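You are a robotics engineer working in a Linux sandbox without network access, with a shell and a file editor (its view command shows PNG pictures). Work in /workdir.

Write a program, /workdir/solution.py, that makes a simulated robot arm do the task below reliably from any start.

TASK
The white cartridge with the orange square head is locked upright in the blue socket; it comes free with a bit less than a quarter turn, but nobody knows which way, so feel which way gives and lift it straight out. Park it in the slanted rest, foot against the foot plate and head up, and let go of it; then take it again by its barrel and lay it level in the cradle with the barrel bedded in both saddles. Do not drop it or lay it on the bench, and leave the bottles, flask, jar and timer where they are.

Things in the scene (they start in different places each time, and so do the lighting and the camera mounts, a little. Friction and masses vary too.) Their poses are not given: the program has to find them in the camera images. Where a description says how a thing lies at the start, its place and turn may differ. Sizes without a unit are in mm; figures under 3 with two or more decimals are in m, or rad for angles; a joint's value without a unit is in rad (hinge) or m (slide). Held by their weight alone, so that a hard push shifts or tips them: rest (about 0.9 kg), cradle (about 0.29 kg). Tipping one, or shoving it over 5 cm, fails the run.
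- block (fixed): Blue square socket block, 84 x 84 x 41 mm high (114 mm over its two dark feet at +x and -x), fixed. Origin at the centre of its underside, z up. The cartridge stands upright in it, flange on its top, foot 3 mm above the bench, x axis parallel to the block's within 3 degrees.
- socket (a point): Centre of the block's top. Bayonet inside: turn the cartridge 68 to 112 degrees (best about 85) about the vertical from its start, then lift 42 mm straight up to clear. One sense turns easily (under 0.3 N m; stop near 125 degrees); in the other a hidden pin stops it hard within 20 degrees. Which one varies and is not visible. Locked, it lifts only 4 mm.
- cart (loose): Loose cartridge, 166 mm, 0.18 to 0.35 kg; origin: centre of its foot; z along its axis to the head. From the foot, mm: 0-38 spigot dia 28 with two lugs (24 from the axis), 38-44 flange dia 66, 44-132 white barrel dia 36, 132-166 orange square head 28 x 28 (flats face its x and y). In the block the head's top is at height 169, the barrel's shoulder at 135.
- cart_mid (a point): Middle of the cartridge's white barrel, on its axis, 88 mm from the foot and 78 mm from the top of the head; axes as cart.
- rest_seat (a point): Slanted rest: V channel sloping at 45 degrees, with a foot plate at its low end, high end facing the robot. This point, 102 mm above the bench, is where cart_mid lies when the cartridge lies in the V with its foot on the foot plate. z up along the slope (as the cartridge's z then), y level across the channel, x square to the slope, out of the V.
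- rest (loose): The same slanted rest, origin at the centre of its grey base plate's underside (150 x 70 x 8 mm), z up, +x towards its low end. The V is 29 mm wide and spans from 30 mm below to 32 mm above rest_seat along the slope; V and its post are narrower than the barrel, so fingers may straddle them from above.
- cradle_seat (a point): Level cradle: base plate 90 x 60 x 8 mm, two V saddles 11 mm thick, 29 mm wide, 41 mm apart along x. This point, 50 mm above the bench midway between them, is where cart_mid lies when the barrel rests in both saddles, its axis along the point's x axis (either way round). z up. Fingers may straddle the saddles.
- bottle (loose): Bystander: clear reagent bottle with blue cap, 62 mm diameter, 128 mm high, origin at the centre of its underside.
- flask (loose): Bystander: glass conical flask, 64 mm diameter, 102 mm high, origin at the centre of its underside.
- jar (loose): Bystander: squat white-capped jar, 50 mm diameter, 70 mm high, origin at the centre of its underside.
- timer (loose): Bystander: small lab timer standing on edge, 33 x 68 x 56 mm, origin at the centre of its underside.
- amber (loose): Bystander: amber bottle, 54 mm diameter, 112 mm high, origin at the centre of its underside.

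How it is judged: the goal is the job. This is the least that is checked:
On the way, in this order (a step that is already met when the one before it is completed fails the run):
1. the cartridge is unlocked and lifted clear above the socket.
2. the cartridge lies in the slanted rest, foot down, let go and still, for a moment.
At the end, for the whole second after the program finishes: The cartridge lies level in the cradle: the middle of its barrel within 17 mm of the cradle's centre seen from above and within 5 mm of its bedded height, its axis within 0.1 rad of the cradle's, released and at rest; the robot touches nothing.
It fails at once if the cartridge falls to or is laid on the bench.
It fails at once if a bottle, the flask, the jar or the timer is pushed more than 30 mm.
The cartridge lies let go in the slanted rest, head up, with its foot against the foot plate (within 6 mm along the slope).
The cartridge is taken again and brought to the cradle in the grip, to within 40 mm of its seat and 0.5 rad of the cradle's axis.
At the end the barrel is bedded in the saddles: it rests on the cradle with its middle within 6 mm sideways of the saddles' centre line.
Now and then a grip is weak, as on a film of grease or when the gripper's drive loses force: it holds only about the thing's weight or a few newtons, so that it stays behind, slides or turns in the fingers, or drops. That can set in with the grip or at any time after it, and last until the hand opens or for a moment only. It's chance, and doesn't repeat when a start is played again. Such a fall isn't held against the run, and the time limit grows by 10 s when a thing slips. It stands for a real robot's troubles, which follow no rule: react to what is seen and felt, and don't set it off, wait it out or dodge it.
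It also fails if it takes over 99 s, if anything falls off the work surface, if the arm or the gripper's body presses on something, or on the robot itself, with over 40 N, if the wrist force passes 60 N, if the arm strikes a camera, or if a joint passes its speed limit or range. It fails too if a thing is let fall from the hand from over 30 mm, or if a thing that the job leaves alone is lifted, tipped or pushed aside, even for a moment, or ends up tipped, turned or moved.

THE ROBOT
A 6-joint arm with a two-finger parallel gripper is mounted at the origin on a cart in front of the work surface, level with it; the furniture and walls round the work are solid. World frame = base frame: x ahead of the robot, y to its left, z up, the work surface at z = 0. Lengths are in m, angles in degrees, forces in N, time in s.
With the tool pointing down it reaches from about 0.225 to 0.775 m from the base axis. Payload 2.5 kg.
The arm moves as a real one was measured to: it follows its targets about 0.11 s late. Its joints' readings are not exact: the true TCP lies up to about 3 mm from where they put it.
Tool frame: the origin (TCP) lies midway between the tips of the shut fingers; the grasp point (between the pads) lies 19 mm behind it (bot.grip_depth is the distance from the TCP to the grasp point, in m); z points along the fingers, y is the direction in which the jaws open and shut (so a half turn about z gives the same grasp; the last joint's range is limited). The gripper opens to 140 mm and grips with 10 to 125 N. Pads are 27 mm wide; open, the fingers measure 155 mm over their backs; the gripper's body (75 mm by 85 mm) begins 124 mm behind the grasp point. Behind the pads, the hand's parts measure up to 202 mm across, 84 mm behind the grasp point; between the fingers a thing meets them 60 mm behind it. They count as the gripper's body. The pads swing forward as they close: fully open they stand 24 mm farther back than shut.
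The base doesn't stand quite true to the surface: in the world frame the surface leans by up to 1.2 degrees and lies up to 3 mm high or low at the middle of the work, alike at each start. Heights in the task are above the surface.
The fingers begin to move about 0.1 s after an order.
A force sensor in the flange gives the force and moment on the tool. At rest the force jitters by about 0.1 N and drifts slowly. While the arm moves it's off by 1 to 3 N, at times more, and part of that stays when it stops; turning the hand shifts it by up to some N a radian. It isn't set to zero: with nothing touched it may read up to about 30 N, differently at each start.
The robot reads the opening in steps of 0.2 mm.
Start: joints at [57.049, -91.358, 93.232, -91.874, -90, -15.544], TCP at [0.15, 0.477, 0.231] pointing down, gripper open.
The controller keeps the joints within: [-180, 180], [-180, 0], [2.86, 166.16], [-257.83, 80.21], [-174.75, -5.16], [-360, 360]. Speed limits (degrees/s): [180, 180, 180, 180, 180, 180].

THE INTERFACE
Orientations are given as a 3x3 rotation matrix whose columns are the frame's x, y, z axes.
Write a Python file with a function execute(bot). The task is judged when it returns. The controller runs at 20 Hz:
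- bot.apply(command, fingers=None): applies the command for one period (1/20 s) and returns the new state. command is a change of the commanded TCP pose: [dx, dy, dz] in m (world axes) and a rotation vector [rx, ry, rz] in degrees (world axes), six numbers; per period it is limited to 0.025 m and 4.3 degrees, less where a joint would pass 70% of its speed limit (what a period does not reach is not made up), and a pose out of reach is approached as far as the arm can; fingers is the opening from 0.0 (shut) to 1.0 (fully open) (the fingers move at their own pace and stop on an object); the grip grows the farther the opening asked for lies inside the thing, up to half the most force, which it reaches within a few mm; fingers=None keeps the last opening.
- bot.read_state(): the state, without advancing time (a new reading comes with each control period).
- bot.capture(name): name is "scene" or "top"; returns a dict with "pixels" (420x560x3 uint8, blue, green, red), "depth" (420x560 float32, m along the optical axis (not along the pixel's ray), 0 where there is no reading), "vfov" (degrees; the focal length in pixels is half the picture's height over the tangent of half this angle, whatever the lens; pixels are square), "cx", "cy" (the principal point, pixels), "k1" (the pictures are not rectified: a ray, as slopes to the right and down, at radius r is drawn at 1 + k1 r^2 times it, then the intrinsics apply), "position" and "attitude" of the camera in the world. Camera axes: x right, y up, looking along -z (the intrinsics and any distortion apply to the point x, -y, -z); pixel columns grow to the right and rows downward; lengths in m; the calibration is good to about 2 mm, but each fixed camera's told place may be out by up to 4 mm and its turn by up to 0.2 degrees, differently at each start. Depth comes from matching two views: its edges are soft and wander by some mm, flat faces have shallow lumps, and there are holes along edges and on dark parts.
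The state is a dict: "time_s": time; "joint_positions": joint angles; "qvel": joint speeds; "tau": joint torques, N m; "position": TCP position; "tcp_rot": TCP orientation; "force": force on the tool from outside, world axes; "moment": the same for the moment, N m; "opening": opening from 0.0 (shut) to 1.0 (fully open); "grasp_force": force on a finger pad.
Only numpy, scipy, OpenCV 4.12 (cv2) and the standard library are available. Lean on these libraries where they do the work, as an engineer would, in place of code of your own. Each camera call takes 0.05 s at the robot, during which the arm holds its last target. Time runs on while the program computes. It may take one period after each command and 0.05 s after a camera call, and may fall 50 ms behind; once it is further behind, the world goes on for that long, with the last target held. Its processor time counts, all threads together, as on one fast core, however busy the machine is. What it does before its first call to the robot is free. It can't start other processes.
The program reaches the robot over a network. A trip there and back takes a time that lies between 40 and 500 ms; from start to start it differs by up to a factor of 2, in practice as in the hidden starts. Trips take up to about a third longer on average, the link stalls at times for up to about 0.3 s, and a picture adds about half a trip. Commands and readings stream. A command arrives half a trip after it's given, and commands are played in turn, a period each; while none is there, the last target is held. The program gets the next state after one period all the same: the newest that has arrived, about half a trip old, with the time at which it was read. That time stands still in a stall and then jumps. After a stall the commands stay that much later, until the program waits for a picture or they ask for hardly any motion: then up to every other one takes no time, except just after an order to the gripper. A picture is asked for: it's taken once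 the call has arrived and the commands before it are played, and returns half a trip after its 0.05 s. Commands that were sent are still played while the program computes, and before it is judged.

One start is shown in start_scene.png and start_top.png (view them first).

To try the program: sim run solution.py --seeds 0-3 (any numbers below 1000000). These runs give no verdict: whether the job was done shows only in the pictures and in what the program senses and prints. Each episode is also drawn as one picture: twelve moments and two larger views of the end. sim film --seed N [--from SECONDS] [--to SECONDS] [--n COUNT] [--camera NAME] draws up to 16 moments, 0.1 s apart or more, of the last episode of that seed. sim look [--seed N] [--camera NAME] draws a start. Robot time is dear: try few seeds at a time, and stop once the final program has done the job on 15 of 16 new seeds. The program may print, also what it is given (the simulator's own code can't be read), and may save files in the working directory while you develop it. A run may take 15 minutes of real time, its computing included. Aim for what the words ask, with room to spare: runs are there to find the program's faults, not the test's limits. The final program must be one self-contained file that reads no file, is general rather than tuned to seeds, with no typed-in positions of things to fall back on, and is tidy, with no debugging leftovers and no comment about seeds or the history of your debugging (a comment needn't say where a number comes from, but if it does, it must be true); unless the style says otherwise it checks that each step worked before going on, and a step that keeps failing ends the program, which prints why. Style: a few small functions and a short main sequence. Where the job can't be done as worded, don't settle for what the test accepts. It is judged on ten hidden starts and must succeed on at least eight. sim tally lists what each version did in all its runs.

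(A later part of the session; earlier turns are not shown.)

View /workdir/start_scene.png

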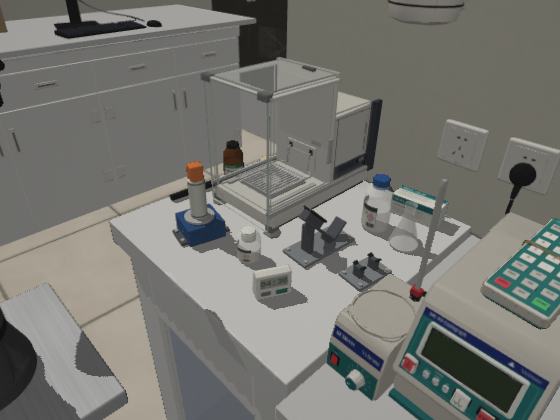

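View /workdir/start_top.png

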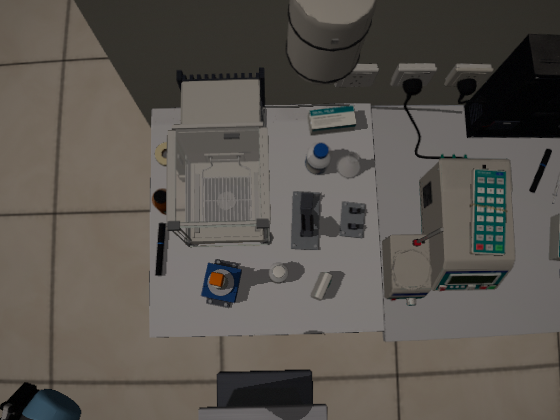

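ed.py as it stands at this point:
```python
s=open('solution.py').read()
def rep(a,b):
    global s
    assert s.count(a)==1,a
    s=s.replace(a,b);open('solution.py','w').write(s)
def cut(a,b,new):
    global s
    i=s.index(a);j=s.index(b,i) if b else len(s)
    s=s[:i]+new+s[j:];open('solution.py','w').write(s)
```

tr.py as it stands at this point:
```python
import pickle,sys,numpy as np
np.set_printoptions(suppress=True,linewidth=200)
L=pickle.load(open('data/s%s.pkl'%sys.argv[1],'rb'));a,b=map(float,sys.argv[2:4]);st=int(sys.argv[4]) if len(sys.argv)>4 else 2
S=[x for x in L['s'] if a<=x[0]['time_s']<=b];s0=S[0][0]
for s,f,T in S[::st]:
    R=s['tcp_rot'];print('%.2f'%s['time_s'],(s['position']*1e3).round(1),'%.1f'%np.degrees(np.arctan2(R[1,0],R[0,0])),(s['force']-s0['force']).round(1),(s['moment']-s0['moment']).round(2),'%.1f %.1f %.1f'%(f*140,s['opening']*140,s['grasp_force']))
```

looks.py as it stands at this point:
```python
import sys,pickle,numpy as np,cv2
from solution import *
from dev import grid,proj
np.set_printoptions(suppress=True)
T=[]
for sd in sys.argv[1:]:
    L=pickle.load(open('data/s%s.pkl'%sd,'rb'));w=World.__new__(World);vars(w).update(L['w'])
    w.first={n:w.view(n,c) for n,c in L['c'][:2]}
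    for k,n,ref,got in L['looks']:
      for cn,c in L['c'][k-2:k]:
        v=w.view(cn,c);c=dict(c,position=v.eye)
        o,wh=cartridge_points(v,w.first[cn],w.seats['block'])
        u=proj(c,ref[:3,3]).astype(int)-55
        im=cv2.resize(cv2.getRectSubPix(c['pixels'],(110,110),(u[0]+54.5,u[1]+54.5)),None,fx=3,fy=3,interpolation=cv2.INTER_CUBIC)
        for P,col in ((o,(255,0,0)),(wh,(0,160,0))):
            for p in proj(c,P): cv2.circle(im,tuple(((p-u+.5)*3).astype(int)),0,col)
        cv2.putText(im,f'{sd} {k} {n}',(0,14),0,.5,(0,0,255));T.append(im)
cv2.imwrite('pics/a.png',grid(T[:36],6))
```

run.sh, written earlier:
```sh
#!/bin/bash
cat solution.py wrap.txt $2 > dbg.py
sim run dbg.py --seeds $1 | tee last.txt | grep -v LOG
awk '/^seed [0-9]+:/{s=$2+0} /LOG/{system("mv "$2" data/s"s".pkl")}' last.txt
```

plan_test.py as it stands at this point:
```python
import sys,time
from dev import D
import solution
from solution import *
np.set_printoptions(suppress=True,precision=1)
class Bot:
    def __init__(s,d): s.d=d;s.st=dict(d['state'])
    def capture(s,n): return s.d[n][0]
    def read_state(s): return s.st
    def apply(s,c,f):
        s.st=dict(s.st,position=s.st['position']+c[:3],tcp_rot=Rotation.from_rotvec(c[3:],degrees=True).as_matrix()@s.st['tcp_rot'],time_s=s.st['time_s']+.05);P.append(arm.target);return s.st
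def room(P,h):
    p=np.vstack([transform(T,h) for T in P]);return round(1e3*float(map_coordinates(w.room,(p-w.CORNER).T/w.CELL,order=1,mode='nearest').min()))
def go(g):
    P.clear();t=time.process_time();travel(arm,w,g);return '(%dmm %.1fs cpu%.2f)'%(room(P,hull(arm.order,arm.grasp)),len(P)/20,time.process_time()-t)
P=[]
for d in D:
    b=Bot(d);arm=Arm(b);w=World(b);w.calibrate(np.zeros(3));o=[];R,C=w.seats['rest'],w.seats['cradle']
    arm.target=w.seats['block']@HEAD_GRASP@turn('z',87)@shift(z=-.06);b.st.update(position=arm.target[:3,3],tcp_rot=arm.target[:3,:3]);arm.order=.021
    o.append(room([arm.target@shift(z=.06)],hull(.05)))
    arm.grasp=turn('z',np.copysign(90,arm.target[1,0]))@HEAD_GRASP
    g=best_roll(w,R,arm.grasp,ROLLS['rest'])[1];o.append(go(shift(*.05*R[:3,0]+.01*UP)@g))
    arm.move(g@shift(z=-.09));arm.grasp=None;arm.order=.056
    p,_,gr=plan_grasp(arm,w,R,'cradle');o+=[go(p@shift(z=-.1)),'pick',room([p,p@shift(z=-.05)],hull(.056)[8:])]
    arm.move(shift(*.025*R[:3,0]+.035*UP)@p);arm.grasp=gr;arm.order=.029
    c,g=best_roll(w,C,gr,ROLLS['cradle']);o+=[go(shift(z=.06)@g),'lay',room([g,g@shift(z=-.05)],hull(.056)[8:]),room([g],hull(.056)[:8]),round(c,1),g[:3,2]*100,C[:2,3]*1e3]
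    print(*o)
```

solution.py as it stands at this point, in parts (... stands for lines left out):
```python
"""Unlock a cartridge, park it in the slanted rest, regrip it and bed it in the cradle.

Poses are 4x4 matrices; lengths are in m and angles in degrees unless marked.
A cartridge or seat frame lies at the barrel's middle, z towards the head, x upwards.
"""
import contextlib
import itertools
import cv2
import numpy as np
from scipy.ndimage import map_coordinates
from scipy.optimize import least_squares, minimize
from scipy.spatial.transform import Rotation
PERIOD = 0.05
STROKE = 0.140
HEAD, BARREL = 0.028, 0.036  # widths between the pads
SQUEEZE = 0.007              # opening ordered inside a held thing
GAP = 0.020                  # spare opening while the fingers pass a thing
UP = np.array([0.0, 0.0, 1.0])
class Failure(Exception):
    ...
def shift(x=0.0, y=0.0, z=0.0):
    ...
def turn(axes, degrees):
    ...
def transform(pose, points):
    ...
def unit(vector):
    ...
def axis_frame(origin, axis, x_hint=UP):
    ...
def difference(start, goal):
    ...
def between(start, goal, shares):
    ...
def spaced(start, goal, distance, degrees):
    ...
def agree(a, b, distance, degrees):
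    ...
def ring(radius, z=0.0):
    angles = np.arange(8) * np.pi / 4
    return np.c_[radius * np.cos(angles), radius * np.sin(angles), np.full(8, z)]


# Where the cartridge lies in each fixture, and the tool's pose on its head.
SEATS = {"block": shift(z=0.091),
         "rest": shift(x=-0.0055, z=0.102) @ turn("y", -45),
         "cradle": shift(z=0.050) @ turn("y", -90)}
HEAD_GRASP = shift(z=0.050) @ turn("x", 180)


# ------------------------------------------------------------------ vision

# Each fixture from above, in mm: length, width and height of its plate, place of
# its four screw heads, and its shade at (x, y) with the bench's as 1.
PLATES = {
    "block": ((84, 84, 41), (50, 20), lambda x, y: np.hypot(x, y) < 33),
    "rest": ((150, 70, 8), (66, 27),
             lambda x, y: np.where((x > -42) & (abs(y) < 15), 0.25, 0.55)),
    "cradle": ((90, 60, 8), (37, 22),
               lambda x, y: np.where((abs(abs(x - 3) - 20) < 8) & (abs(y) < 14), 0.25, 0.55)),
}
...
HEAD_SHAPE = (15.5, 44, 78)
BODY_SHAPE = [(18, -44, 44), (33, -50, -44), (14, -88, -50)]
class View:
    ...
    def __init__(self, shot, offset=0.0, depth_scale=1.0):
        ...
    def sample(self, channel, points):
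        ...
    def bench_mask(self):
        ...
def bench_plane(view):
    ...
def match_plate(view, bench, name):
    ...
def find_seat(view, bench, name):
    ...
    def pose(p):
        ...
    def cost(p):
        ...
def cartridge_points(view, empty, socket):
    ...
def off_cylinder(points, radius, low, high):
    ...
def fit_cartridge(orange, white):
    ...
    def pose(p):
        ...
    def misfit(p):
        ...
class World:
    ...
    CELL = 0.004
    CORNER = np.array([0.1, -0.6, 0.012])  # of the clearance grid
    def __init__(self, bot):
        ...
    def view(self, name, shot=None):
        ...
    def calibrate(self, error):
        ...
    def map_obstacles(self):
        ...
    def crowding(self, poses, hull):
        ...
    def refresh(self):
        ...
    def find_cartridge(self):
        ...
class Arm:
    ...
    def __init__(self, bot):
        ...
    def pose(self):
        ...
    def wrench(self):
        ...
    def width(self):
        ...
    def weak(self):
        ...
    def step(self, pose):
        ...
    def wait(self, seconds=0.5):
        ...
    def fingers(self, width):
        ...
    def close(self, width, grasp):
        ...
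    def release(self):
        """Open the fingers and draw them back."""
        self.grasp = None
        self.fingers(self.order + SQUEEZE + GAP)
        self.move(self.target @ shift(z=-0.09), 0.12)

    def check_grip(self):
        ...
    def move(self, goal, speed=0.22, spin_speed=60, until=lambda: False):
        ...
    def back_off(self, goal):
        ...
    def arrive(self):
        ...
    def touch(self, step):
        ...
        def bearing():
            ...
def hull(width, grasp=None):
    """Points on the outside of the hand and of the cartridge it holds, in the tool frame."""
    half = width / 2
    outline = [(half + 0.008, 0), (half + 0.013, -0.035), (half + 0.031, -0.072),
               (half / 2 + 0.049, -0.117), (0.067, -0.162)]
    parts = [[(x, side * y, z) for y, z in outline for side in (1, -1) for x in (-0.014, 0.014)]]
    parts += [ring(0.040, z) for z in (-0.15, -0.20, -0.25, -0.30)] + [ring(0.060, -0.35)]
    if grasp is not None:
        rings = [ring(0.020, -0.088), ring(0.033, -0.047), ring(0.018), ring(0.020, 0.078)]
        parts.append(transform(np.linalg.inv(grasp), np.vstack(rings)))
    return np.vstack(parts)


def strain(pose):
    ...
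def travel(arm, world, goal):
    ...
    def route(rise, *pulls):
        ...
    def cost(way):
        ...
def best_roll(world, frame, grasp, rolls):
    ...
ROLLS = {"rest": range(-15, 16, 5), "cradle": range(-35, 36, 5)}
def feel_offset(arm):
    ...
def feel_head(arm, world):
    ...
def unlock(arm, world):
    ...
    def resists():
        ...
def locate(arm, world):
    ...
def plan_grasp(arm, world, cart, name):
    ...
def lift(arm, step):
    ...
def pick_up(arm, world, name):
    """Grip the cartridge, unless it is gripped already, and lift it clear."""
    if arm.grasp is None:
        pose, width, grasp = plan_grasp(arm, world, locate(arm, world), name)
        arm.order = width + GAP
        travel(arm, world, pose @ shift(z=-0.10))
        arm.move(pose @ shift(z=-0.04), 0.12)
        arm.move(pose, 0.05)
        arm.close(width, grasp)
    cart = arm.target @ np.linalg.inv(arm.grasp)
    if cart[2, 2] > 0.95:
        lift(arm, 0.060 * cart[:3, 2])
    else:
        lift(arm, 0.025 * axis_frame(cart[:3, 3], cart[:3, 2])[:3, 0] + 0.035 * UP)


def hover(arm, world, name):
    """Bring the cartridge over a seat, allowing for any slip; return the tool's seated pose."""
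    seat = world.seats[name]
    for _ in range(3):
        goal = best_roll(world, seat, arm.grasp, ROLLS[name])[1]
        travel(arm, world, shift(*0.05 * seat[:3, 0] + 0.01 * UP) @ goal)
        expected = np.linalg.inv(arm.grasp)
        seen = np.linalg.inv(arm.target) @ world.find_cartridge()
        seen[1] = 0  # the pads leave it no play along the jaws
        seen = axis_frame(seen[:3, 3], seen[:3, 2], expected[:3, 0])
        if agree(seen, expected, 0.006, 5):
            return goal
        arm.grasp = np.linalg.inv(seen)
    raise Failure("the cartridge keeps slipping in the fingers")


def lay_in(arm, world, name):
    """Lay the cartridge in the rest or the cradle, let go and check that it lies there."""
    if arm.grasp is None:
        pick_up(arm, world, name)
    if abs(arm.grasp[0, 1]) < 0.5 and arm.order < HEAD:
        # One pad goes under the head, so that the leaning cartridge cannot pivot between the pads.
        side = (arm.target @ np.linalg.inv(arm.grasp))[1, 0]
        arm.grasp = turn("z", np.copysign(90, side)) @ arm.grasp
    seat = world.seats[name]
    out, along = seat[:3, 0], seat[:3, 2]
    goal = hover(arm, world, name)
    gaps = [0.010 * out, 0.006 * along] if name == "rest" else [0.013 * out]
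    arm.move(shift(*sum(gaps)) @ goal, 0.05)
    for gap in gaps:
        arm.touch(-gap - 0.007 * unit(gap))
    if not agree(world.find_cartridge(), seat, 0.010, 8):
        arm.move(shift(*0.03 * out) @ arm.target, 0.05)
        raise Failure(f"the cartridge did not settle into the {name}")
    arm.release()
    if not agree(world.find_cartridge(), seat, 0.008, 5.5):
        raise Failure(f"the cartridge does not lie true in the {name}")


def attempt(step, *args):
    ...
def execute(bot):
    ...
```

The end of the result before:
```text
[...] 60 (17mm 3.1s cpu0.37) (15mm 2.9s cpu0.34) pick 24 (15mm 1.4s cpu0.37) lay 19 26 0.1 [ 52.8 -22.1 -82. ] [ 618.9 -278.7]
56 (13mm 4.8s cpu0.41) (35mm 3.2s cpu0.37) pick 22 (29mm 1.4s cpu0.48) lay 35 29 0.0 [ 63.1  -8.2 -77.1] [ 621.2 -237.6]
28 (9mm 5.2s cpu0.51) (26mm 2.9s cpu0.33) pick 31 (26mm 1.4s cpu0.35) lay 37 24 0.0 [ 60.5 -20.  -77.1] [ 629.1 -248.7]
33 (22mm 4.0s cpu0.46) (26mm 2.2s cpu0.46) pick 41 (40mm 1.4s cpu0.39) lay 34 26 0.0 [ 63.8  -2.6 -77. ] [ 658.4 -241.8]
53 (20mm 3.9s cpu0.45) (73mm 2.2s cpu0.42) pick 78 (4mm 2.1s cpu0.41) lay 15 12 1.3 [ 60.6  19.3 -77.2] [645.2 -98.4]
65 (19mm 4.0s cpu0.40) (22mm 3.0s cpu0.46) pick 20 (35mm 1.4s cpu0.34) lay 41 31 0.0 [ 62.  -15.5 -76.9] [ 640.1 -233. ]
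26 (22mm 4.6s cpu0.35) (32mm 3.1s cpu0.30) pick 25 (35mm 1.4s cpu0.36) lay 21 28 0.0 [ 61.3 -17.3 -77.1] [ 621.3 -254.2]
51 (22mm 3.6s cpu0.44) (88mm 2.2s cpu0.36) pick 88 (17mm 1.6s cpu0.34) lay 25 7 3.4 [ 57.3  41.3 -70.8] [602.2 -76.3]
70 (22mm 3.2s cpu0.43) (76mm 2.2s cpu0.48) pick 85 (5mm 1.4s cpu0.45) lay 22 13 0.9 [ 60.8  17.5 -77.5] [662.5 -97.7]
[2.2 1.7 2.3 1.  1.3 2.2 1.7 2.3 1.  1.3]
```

```bash
cd /workdir; python3 - <<'E'
s=open('plan_test.py').read()
s=s.replace("return round(1e3*float(map_coordinates(w.room,(p-w.CORNER).T/w.CELL,order=1,mode='nearest').min()))","""r=map_coordinates(w.room,(p-w.CORNER).T/w.CELL,order=1,mode='nearest');i=r.argmin()
    if r[i]<.016: print('     step',i//len(h),'/',len(P),'pt',i%len(h),h[i%len(h)]*1e3,p[i]*1e3,round(r[i]*1e3),'rest',w.seats['rest'][:2,3]*1e3)
    return round(1e3*float(r[i]))""")
open('plan_test.py','w').write(s)
E
python3 plan_test.py | grep step
```

```text
     step 28 / 29 pt 66 [-76.2 -20.   32. ] [ 749.  -118.6   97.9] 9 rest [ 609.6 -254.6]
     step 0 / 1 pt 1 [14. 36.  0.] [669.2 -42.1  44.8] 13 rest [ 609.6 -254.6]
     step 51 / 57 pt 56 [ -60.    0. -350.] [ 781.3 -149.5  532.1] 15 rest [ 644.9 -131.7]
     step 0 / 28 pt 56 [ -60.    0. -350.] [ 781.2 -149.1  473.3] 15 rest [ 644.9 -131.7]
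     step 95 / 96 pt 61 [-14.1 -14.1 138. ] [ 735.4 -130.3   94.8] 13 rest [ 629.4 -108.2]
     step 104 / 105 pt 61 [-14.1 -14.1 138. ] [ 731.3 -108.2   98.4] 9 rest [ 623.2 -115.4]
     step 42 / 43 pt 64 [-60.6   0.   54.9] [ 733.1 -105.2   89.7] 4 rest [ 648.1 -270.4]
     step 0 / 2 pt 1 [ 14.  59. -72.] [606.7 -50.8 106.4] 15 rest [ 648.1 -270.4]
     step 0 / 1 pt 3 [ 14. -36.   0.] [ 636.2 -124.8   17.7] 12 rest [ 648.1 -270.4]
     step 0 / 1 pt 1 [14. 36.  0.] [597.8 -36.2  49.5] 7 rest [ 639.2 -267.5]
     step 28 / 29 pt 65 [-64.  -14.1  50.1] [ 747.3 -122.    89.8] 5 rest [ 593.5 -214.9]
     step 0 / 1 pt 3 [ 14. -36.   0.] [ 652.6 -123.9   17.6] 13 rest [ 593.5 -214.9]
```

```bash
cd /workdir; python3 - <<'E'
from ed import *
rep('''HEAD_GRASP = shift(z=0.050) @ turn("x", 180)
''','''HEAD_GRASP = shift(z=0.050) @ turn("x", 180)
CARTRIDGE_HULL = np.vstack([ring(0.014, -0.088), ring(0.024, -0.072), ring(0.033, -0.047),
                            ring(0.018), ring(0.020, 0.078)])
''')
rep('''        rings = [ring(0.020, -0.088), ring(0.033, -0.047), ring(0.018), ring(0.020, 0.078)]
        parts.append(transform(np.linalg.inv(grasp), np.vstack(rings)))''','''        parts.append(transform(np.linalg.inv(grasp), CARTRIDGE_HULL))''')
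rep('''    parts += [ring(0.040, z) for z in (-0.15, -0.20, -0.25, -0.30)] + [ring(0.060, -0.35)]''','''    parts += [ring(0.040, z) for z in (-0.15, -0.20, -0.25, -0.30)]  # gripper body
    parts += [ring(0.050, z) for z in (-0.35, -0.41)]                # wrist''')
rep('self.fingers(self.order + SQUEEZE + GAP)','self.fingers(self.order + SQUEEZE + 0.75 * GAP)')
rep('''def hover(arm, world, name):
    """Bring the cartridge over a seat, allowing for any slip; return the tool's seated pose."""
    seat = world.seats[name]
    for _ in range(3):
        goal = best_roll(world, seat, arm.grasp, ROLLS[name])[1]
        travel(arm, world, shift(*0.05 * seat[:3, 0] + 0.01 * UP) @ goal)''','''def free_seat(world, name):
    """The named seat; the cradle's is slid a little towards the head if the foot needs room."""
    slides = (0, 0.004, 0.008) if name == "cradle" else (0,)
    return min((world.seats[name] @ shift(z=slide) for slide in slides), key=lambda seat: round(
        world.crowding([shift(z=height) @ seat for height in (0, 0.03, 0.06)], CARTRIDGE_HULL)))


def hover(arm, world, seat, rolls):
    """Bring the cartridge over a seat, allowing for any slip; return the tool's seated pose."""
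    for _ in range(3):
        goal = best_roll(world, seat, arm.grasp, rolls)[1]
        travel(arm, world, shift(*0.02 * seat[:3, 0] + 0.04 * UP) @ goal)''')
rep('''    seat = world.seats[name]
    out, along = seat[:3, 0], seat[:3, 2]
    goal = hover(arm, world, name)
    gaps = [0.010 * out, 0.006 * along] if name == "rest" else [0.013 * out]''','''    seat = free_seat(world, name)
    out, along = seat[:3, 0], seat[:3, 2]
    goal = hover(arm, world, seat, ROLLS[name])
    gaps = [0.012 * out, 0.006 * along] if name == "rest" else [0.012 * out]''')
rep('0.025 * axis_frame(cart[:3, 3], cart[:3, 2])[:3, 0] + 0.035 * UP','0.023 * axis_frame(cart[:3, 3], cart[:3, 2])[:3, 0] + 0.028 * UP')
rep('''"""Unlock a''','''"""Unlock a''')
E
./run.sh 5,7,8,10,11,12,13,14 | grep -v -e fastest -e drawn
```

```text
seed 5: ran (50.17 s, 0.82 s of it while the program computed)
  peaks (forces smoothed over 0.04 s; joint_speed as a share of its limit): {'wrist_N': 6.26, 'joint_speed': 0.46}
  printed:
      0.8 {'block': ([0.46, 0.09], -12), 'rest': ([0.599, -0.139], -7), 'cradle': ([0.658, -0.242], -3)}
     10.0 felt [ 2.5 -0.6 -0. ]
     14.7 unlocked
     16.8 took; toolz [-0.01  0.01 -1.  ]
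     21.1 look held [-0.3  7.5  0.8] mm [-1.6  0.2] deg
     22.2 look held [-0.5  0.4  0.4] mm [-0.1 -1.4] deg
     26.2 touch True [4.5 0.  5.9] mm [ 0. -0.] deg toolz [ 0.7  -0.08 -0.71]
     28.4 touch True [4.3 0.1 1.1] mm [ 0. -0.] deg toolz [ 0.7  -0.08 -0.71]
     28.9 look held [-0.9 -0.7 -0.8] mm [-0.7  0.2] deg
     31.3 look rest [ 2.2  3.8 -0.6] mm [-2.   0.6] deg
     31.7 look rest [ 1.3  3.2 -0.8] mm [-2.  1.] deg
     38.9 took; toolz [-0.09  0.02 -1.  ]
     41.2 look held [-3.7  1.4  1.1] mm [1.5 3.3] deg
     45.9 touch True [ 2.2 -0.   0.1] mm [0. 0.] deg toolz [ 0.64 -0.03 -0.77]
     46.3 look held [-4.   1.1  0.4] mm [1.  2.3] deg
     48.8 look cradle [-2.   1.9  0.8] mm [0.4 1.3] deg
    Done: the cartridge lies in the cradle.
seed 7: ran (49.99 s, 0.69 s of it while the program computed)
  peaks (forces smoothed over 0.04 s; joint_speed as a share of its limit): {'wrist_N': 12.88, 'joint_speed': 0.5}
  printed:
      0.5 {'block': ([0.442, 0.116], -15), 'rest': ([0.648, -0.27], -9), 'cradle': ([0.645, -0.098], -9)}
      9.6 felt [-0.2 -0.1 -0. ]
     16.5 unlocked
     18.7 took; toolz [-0.    0.01 -1.  ]
     23.2 look held [-2.2  2.1  2. ] mm [-1.8 -0.7] deg
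     28.0 touch True [0.7 0.1 5.8] mm [ 0. -0.] deg toolz [ 0.7  -0.1  -0.71]
     30.0 touch True [ 0.3 -0.   1.8] mm [ 0.1 -0. ] deg toolz [ 0.69 -0.1  -0.71]
     30.4 look held [-1.5  2.6  2.8] mm [-0.7 -0.3] deg
     32.6 look rest [-2.5  0.3  3.6] mm [-0.5 -1. ] deg
     33.0 look rest [-3.5  0.4  4. ] mm [0.7 0.4] deg
     40.0 took; toolz [-0.18  0.03 -0.98]
     42.1 look held [-3.2 -0.6  6.8] mm [0.2 1.5] deg
     45.9 touch True [ 5.2 -0.   8.1] mm [0. 0.] deg toolz [ 0.61  0.19 -0.77]
     46.3 look held [-2.4 -0.1  5.2] mm [1.6 0.3] deg
     48.6 look cradle [ 0.5 -0.2 14.7] mm [0.9 0.9] deg
    Done: the cartridge lies in the cradle.
seed 8: ran (53.56 s, 0.7 s of it while the program computed)
  peaks (forces smoothed over 0.04 s; joint_speed as a share of its limit): {'wrist_N': 14.33, 'joint_speed': 0.54}
  printed:
      0.6 {'block': ([0.421, 0.161], 17), 'rest': ([0.63, -0.111], -9), 'cradle': ([0.64, -0.233], -14)}
      9.5 felt [0.5 0.4 0. ]
     16.2 unlocked
     18.4 took; toolz [-0.    0.01 -1.  ]
     23.6 look held [-0.8 -0.4  0.6] mm [-0.5  0.6] deg
     28.8 touch True [-0.1 -0.   6. ] mm [0. 0.] deg toolz [ 0.69 -0.11 -0.71]
     31.4 touch True [-0.3 -0.1 -0.8] mm [0. 0.] deg toolz [ 0.69 -0.11 -0.71]
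     31.8 look held [1.3 0.  0.2] mm [0.1 0.5] deg
     34.0 look rest [-0.1 -0.9 -2.1] mm [-0.4  0. ] deg
     34.3 look rest [-1.8 -0.2 -2. ] mm [-1.1  0.7] deg
     42.1 took; toolz [-0.06  0.15 -0.99]
     44.1 look held [-0.1 -1.2 -2.5] mm [1.1 2.1] deg
     49.6 touch True [-1.4  0.1  0.1] mm [ 0. -0.] deg toolz [ 0.62 -0.15 -0.77]
     49.9 look held [ 0.3 -1.  -0.8] mm [0.8 0.8] deg
     52.2 look cradle [-0.8  0.1  0.2] mm [0.8 0.5] deg
    Done: the cartridge lies in the cradle.
seed 10: ran (53.25 s, 0.71 s of it while the program computed)
  peaks (forces smoothed over 0.04 s; joint_speed as a share of its limit): {'wrist_N': 11.43, 'joint_speed': 0.51}
  printed:
      0.5 {'block': ([0.467, 0.12], -20), 'rest': ([0.62, -0.115], -20), 'cradle': ([0.621, -0.254], -16)}
      9.8 felt [ 0.2 -0.7 -0. ]
     16.6 unlocked
     18.8 took; toolz [-0.01  0.01 -1.  ]
     23.5 look held [-1.8  4.8 -0.4] mm [-2.1  0.5] deg
     28.4 touch True [ 1.3 -0.   5.9] mm [0. 0.] deg toolz [ 0.66 -0.23 -0.71]
     30.8 touch True [ 1.  -0.   0.5] mm [0. 0.] deg toolz [ 0.66 -0.23 -0.71]
     31.3 look held [ 1.3  5.  -0.7] mm [0.7 1. ] deg
     33.6 look rest [ 0.8  4.8 -1.1] mm [0.1 0.2] deg
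     33.9 look rest [ 0.4  4.4 -1.4] mm [0.5 1.1] deg
     41.9 took; toolz [-0.09  0.04 -1.  ]
     44.0 look held [-1.4  3.9 -0.3] mm [0.6 0.9] deg
     48.9 touch True [ 1.3 -0.1 -0. ] mm [-0.  0.] deg toolz [ 0.61 -0.17 -0.77]
     49.4 look held [-0.7  3.9 -0.4] mm [1.7 1.3] deg
     51.9 look cradle [-0.8  3.2  0.6] mm [1.5 1.4] deg
    Done: the cartridge lies in the cradle.
seed 11: ran (47.64 s, 0.8 s of it while the program computed)
  peaks (forces smoothed over 0.04 s; joint_speed as a share of its limit): {'wrist_N': 12.44, 'joint_speed': 0.5}
  printed:
      0.6 {'block': ([0.417, 0.09], -27), 'rest': ([0.594, -0.215], -4), 'cradle': ([0.663, -0.098], -11)}
      8.7 felt [ 6.4  0.6 -0.1]
     15.3 unlocked
     17.5 took; toolz [-0.01  0.01 -1.  ]
     21.4 look held [-2.8 -0.5  3.1] mm [-0.1  0.3] deg
     26.1 touch True [1.  0.1 5.9] mm [ 0. -0.] deg toolz [ 0.7  -0.05 -0.71]
     28.3 touch True [0.7 0.1 1. ] mm [ 0. -0.] deg toolz [ 0.7  -0.05 -0.72]
     28.7 look held [-2.5 -1.4  2.9] mm [-2.3 -0.6] deg
     30.9 look rest [-1.7  0.1  3.3] mm [-1.  -1.1] deg
     31.2 look rest [-2.8  0.1  3.5] mm [-0.6 -0.6] deg
     38.2 took; toolz [-0.18  0.02 -0.98]
     40.4 look held [-1.7 -1.3  7.6] mm [1.5 0.2] deg
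     43.7 touch True [ 7.4 -0.1  8. ] mm [0. 0.] deg toolz [ 0.61  0.18 -0.78]
     44.0 look held [-1.6 -1.   7.1] mm [0.  1.5] deg
     46.3 look cradle [-1.3 -0.1 16.2] mm [-0.2  0.7] deg
    Done: the cartridge lies in the cradle.
seed 12: ran (52.14 s, 1.07 s of it while the program computed)
  peaks (forces smoothed over 0.04 s; joint_speed as a share of its limit): {'wrist_N': 8.29, 'joint_speed': 0.52}
  printed:
      0.7 {'block': ([0.451, 0.173], -19), 'rest': ([0.609, -0.258], -17), 'cradle': ([0.679, -0.127], -2)}
      9.2 felt [ 0.8 -2.2 -0. ]
     15.8 unlocked
     18.1 took; toolz [-0.    0.01 -1.  ]
     22.6 look held [-3.5 -1.4  0.9] mm [-0.8  0. ] deg
     27.0 touch True [2.1 0.1 5.8] mm [ 0. -0.] deg toolz [ 0.67 -0.21 -0.71]
     29.7 touch True [ 1.9  0.2 -0.3] mm [ 0.1 -0. ] deg toolz [ 0.67 -0.21 -0.71]
     30.3 look held [-2.6 -1.4  1.5] mm [-0.1  0.1] deg
     32.8 look rest [-1.2 -0.8  0.8] mm [1.  0.6] deg
     33.1 look rest [-1.4 -0.9 -0.3] mm [-0.2 -0.2] deg
     40.2 took; toolz [-0.09  0.03 -1.  ]
     42.9 look held [-1.5 -0.1  3. ] mm [1.5 0.2] deg
     48.0 touch True [0.8 0.  8.1] mm [0. 0.] deg toolz [ 0.64 -0.02 -0.77]
     48.5 look held [-1.4 -1.3  2.4] mm [0.6 1.6] deg
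     50.8 look cradle [-1.3 -0.9 11.3] mm [0.7 1.3] deg
    Done: the cartridge lies in the cradle.
seed 13: ran (47.71 s, 0.79 s of it while the program computed)
  peaks (forces smoothed over 0.04 s; joint_speed as a share of its limit): {'wrist_N': 6.53, 'joint_speed': 0.46}
  printed:
      0.6 {'block': ([0.433, 0.124], -14), 'rest': ([0.586, -0.102], -4), 'cradle': ([0.662, -0.254], -1)}
      9.5 felt [-0.7 -0.4  0. ]
     14.2 unlocked
     16.4 took; toolz [-0.01  0.01 -1.  ]
     20.6 look held [-2.4  1.8  2. ] mm [-1.   0.1] deg
     25.9 touch True [-0.2  0.1  5.9] mm [ 0. -0.] deg toolz [ 0.7  -0.05 -0.71]
     28.0 touch True [-0.6  0.2  1.5] mm [ 0. -0.] deg toolz [ 0.7  -0.05 -0.71]
     28.5 look held [-1.4  1.5  0.7] mm [-0.7  2.1] deg
     30.8 look rest [-2.1  1.7  1.8] mm [-0.7  1.1] deg
     31.2 look rest [-2.8  1.7  1.4] mm [-0.   1.6] deg
     38.1 took; toolz [-0.07  0.15 -0.99]
     40.5 look held [-2.7  0.7  3.7] mm [1.  2.5] deg
     43.5 touch True [ 8.8  0.  -0.1] mm [-0. -0.] deg toolz [ 0.64 -0.01 -0.77]
     44.0 look held [-8.4  0.7  6.3] mm [0.2 2.4] deg
     46.4 look cradle [-0.6  0.4  6.8] mm [0.4 2.1] deg
    Done: the cartridge lies in the cradle.
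seed 14: ran (47.04 s, 0.77 s of it while the program computed)
  peaks (forces smoothed over 0.04 s; joint_speed as a share of its limit): {'wrist_N': 8.12, 'joint_speed': 0.49}
  printed:
      0.5 {'block': ([0.424, 0.144], 21), 'rest': ([0.558, -0.21], 0), 'cradle': ([0.662, -0.105], -10)}
      8.7 felt [ 3.3 -3.4 -0. ]
     13.4 unlocked
     15.6 took; toolz [-0.01  0.01 -1.  ]
     19.4 look held [-0.6  5.   0.7] mm [ 0.2 -0.1] deg
     24.4 touch True [-0.2  0.1  5.9] mm [ 0. -0.] deg toolz [ 0.7  -0.   -0.71]
     26.3 touch True [-0.5  0.1  2. ] mm [ 0.1 -0. ] deg toolz [ 0.7  -0.   -0.71]
     26.6 look held [1.1 5.4 1.2] mm [ 0.7 -0.5] deg
     28.9 look rest [-1.8  1.   2.4] mm [ 0.8 -0.2] deg
     29.2 look rest [-1.9  0.4  2.1] mm [0.4 0.8] deg
     36.3 took; toolz [-0.18  0.01 -0.98]
     38.4 look held [-1.7  1.7  3.3] mm [0.6 1.4] deg
     43.1 touch True [ 1.8 -0.   8.1] mm [0. 0.] deg toolz [ 0.6   0.12 -0.79]
     43.4 look held [-1.6  1.8  2.3] mm [-0.6 -0.5] deg
     45.7 look cradle [-1.4  0.2 11.2] mm [0.6 0.6] deg
    Done: the cartridge lies in the cradle.
8 run
```

```bash
cd /workdir; python3 tr.py 13 34.9 45 5; echo; python3 tr.py 11 35 39 3; python3 looks.py 13 11
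```

View /workdir/pics/a.png

```text
34.91 [ 586.9 -104.2  115.3] -10.8 [0. 0. 0.] [0. 0. 0.] 56.0 55.9 0.0
35.17 [ 586.  -102.4  103.3] -10.8 [-0.4 -0.   0.4] [-0.    0.    0.01] 56.0 55.9 0.0
35.42 [ 585.1 -100.8   92.3] -10.8 [ 0.2 -0.2 -0.3] [-0.   -0.    0.02] 52.6 55.9 0.0
35.67 [ 584.8 -100.3   88.9] -10.8 [-0.3  0.5  0.7] [-0.01  0.02 -0.01] 35.8 49.5 0.0
35.92 [ 584.9 -100.4   89.1] -10.8 [-1.9 -0.5  4.9] [0.05 0.7  0.19] 29.0 33.9 38.5
36.16 [ 584.9 -100.4   89.2] -10.8 [-1.7 -0.5  6.1] [0.12 0.83 0.23] 29.0 32.7 61.3
36.41 [ 584.9 -100.4   89.2] -10.8 [-1.7 -0.5  6.1] [0.13 0.82 0.23] 29.0 32.7 61.3
36.66 [ 585.1 -100.3   89.6] -10.8 [-0.1  0.1 -2.2] [-0.11 -0.05  0.01] 29.0 32.7 61.3
36.91 [ 586.1 -100.3   92.2] -10.8 [-0.4  0.1 -3. ] [-0.12 -0.07  0.01] 29.0 32.7 61.3
37.17 [ 587.  -100.4   94.7] -10.8 [-0.4 -0.2 -2.4] [-0.12 -0.05  0.03] 29.0 32.7 61.3
37.41 [ 588.  -100.4   97.5] -10.8 [-0.8  0.3 -3. ] [-0.13 -0.04  0.  ] 29.0 32.7 61.3
37.65 [ 591.6 -100.7  107.1] -10.8 [-0.6  0.1 -2.7] [-0.13 -0.06  0.01] 29.0 32.7 61.3
37.91 [ 595.8 -101.   118.5] -10.8 [-0.6  0.1 -3.5] [-0.13 -0.08  0.01] 29.0 32.7 61.4
38.30 [ 600.9 -101.4  132.2] -10.8 [ 0.3 -0.3 -3.2] [-0.12 -0.09  0.01] 29.0 32.7 61.4
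38.55 [ 604.4 -108.1  132.6] -10.5 [ 0.5  1.1 -2.4] [ 0.11  0.   -0.02] 29.0 32.7 61.4
38.80 [ 622.6 -148.5  132.3] -8.7 [-1.9  0.4 -2.4] [0.23 0.57 0.  ] 29.0 32.7 61.4
39.04 [ 642.6 -193.5  132.3] -6.3 [-3.   0.6 -3.7] [0.51 1.13 0.07] 29.0 32.7 61.4
39.29 [ 662.6 -239.4  131.9] -3.0 [-4.5  0.4 -5.2] [0.62 1.71 0.05] 29.0 32.7 61.4
39.55 [ 668.9 -254.9  128.4] -1.5 [-5.4  0.6 -5.3] [0.77 1.94 0.15] 29.0 32.7 61.3
39.81 [ 669.3 -255.1  113.2] -1.4 [-5.7  2.  -4.9] [0.82 1.89 0.18] 29.0 32.7 61.3
40.50 [ 669.2 -255.    97.4] -1.5 [-5.1  0.9 -4.7] [0.81 1.87 0.18] 29.0 32.7 61.3
40.75 [ 669.2 -255.1   96.2] -1.4 [-4.6  1.2 -4.7] [0.8  1.84 0.18] 29.0 32.7 61.3
41.01 [ 669.2 -255.    86.1] -1.5 [-4.9  1.  -4.4] [0.81 1.88 0.17] 29.0 32.7 61.3
41.24 [ 669.1 -255.    74.9] -1.5 [-5.6  0.9 -4.8] [0.82 1.86 0.17] 29.0 32.7 61.3
41.50 [ 669.2 -255.    65.1] -1.4 [-5.1  0.4 -4.5] [0.8  1.81 0.18] 29.0 32.5 61.3
41.76 [ 669.1 -255.    53.6] -1.5 [-5.3  1.1 -5.7] [0.81 1.88 0.18] 29.0 32.5 61.3
42.01 [ 669.1 -254.9   49.5] -1.5 [-5.   1.6 -4.4] [0.82 1.88 0.16] 29.0 32.5 61.3
42.26 [ 669.1 -255.    49.4] -1.5 [-4.6  1.8 -3.9] [0.82 1.87 0.16] 29.0 32.5 61.3
42.50 [ 669.1 -255.    49.3] -1.5 [-4.8  1.6 -4.6] [0.82 1.85 0.16] 29.0 32.5 61.3
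42.75 [ 669.1 -254.9   48.4] -1.5 [-5.7  1.9 -4.5] [0.82 1.88 0.17] 29.0 32.4 61.3
43.01 [ 669.1 -254.9   47.4] -1.5 [-4.9  1.2 -4.4] [0.81 1.87 0.17] 29.0 32.4 61.3
43.24 [ 669.1 -254.9   46.5] -1.5 [-5.1  1.6 -4.5] [0.81 1.87 0.17] 29.0 32.2 61.3
43.50 [ 669.5 -255.    46.3] -1.4 [-6.3  1.9  1.8] [1.01 0.86 0.36] 29.0 32.0 61.4
44.24 [ 669.3 -255.    46.5] -1.4 [-4.2  0.9 -4.3] [0.69 1.47 0.1 ] 42.7 32.2 56.9
44.49 [ 669.4 -255.    46.6] -1.4 [-5.   0.5 -2.9] [0.78 1.31 0.18] 51.0 45.2 0.0
44.75 [ 669.4 -255.    46.7] -1.4 [-5.   0.2 -2.7] [0.78 1.31 0.18] 51.0 51.0 0.0
45.00 [ 669.4 -255.    46.7] -1.4 [-5.1  0.8 -2.7] [0.78 1.32 0.18] 51.0 51.0 0.0

35.02 [ 603.1 -214.6  115.8] -4.3 [0. 0. 0.] [0. 0. 0.] 56.0 55.9 0.0
35.17 [ 601.8 -214.5  108.4] -4.3 [-0.2 -0.2  0.3] [ 0.01  0.01 -0.  ] 56.0 55.9 0.0
35.32 [ 600.4 -214.4  101. ] -4.3 [-0.1 -0.6 -0.1] [ 0.    0.01 -0.01] 56.0 55.9 0.0
35.47 [ 599.  -214.2   93.7] -4.3 [-0.2 -0.7 -0.6] [ 0.    0.01 -0.01] 56.0 55.9 0.0
35.62 [ 598.  -214.1   88.4] -4.3 [-0.4  0.1 -0.4] [-0.    0.01  0.01] 49.2 55.9 0.0
35.77 [ 597.7 -214.1   86.9] -4.3 [-0.2 -0.2 -0.5] [0.01 0.01 0.01] 39.1 50.6 0.0
35.92 [ 597.7 -214.1   86.9] -4.3 [-0.3 -0.2  0. ] [-0.01  0.02  0.  ] 29.0 40.5 0.0
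36.07 [ 597.8 -214.2   87.2] -4.3 [-2.2  0.3  3.8] [0.23 0.66 0.03] 29.0 32.9 61.5
36.22 [ 597.8 -214.2   87.2] -4.3 [-1.2 -0.4  4.2] [0.1  0.5  0.05] 29.0 32.9 61.5
36.37 [ 597.8 -214.2   87.2] -4.3 [-1.1 -0.3  4. ] [0.1  0.49 0.05] 29.0 32.9 61.5
36.52 [ 597.8 -214.2   87.2] -4.3 [-0.8 -0.   4. ] [0.1  0.5  0.06] 29.0 32.9 61.5
36.67 [ 597.8 -214.1   87.3] -4.3 [-1.2 -0.6  0.1] [-0.08  0.21  0.04] 29.0 32.9 61.2
36.81 [ 598.1 -214.    87.9] -4.3 [-0.5 -1.4 -3.1] [-0.01 -0.12 -0.  ] 29.0 32.9 61.3
36.97 [ 598.7 -214.1   89.5] -4.3 [-0.5 -0.5 -3.7] [-0.01 -0.12 -0.01] 29.0 32.9 61.3
37.12 [ 599.3 -214.1   91.1] -4.3 [-0.6 -0.2 -3.4] [-0.01 -0.12 -0.  ] 29.0 32.9 61.3
37.27 [ 599.9 -214.2   92.6] -4.3 [-0.6 -0.1 -3.2] [-0.01 -0.13  0.  ] 29.0 32.9 61.3
37.42 [ 600.1 -214.2   93.5] -4.3 [-0.5  0.1 -3.4] [-0.02 -0.12  0.  ] 29.0 32.9 61.3
37.57 [ 601.3 -214.2   96.7] -4.3 [-0.8  0.  -2.8] [-0.01 -0.12  0.01] 29.0 32.9 61.3
37.72 [ 603.8 -214.4  103.2] -4.3 [-0.8 -0.7 -3.3] [-0.02 -0.12 -0.  ] 29.0 32.9 61.3
37.87 [ 606.4 -214.6  110.2] -4.3 [-0.3 -0.  -2.8] [-0.02 -0.13 -0.01] 29.0 32.9 61.3
38.02 [ 609.  -214.8  117.2] -4.3 [-1.3  0.1 -3.4] [-0.01 -0.13  0.01] 29.0 32.9 61.3
38.16 [ 611.5 -215.   123.8] -4.3 [-0.4 -0.3 -2.6] [-0.01 -0.13 -0.  ] 29.0 32.9 61.3
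38.44 [ 614.  -215.2  130.6] -4.3 [-0.9 -0.5 -2.9] [-0.03 -0.13  0.01] 29.0 32.9 61.3
38.59 [ 615.8 -211.7  130.4] -4.7 [ 0.8 -1.5 -3. ] [-0.13 -0.12 -0.  ] 29.0 32.9 61.3
38.74 [ 622.5 -197.4  130.2] -6.1 [-0.9 -1.4 -3.1] [-0.19  0.15 -0.01] 29.0 32.9 61.3
38.89 [ 631.7 -176.7  130.3] -8.5 [-1.7 -1.4 -2.5] [-0.25  0.55 -0.02] 29.0 32.9 61.3
```

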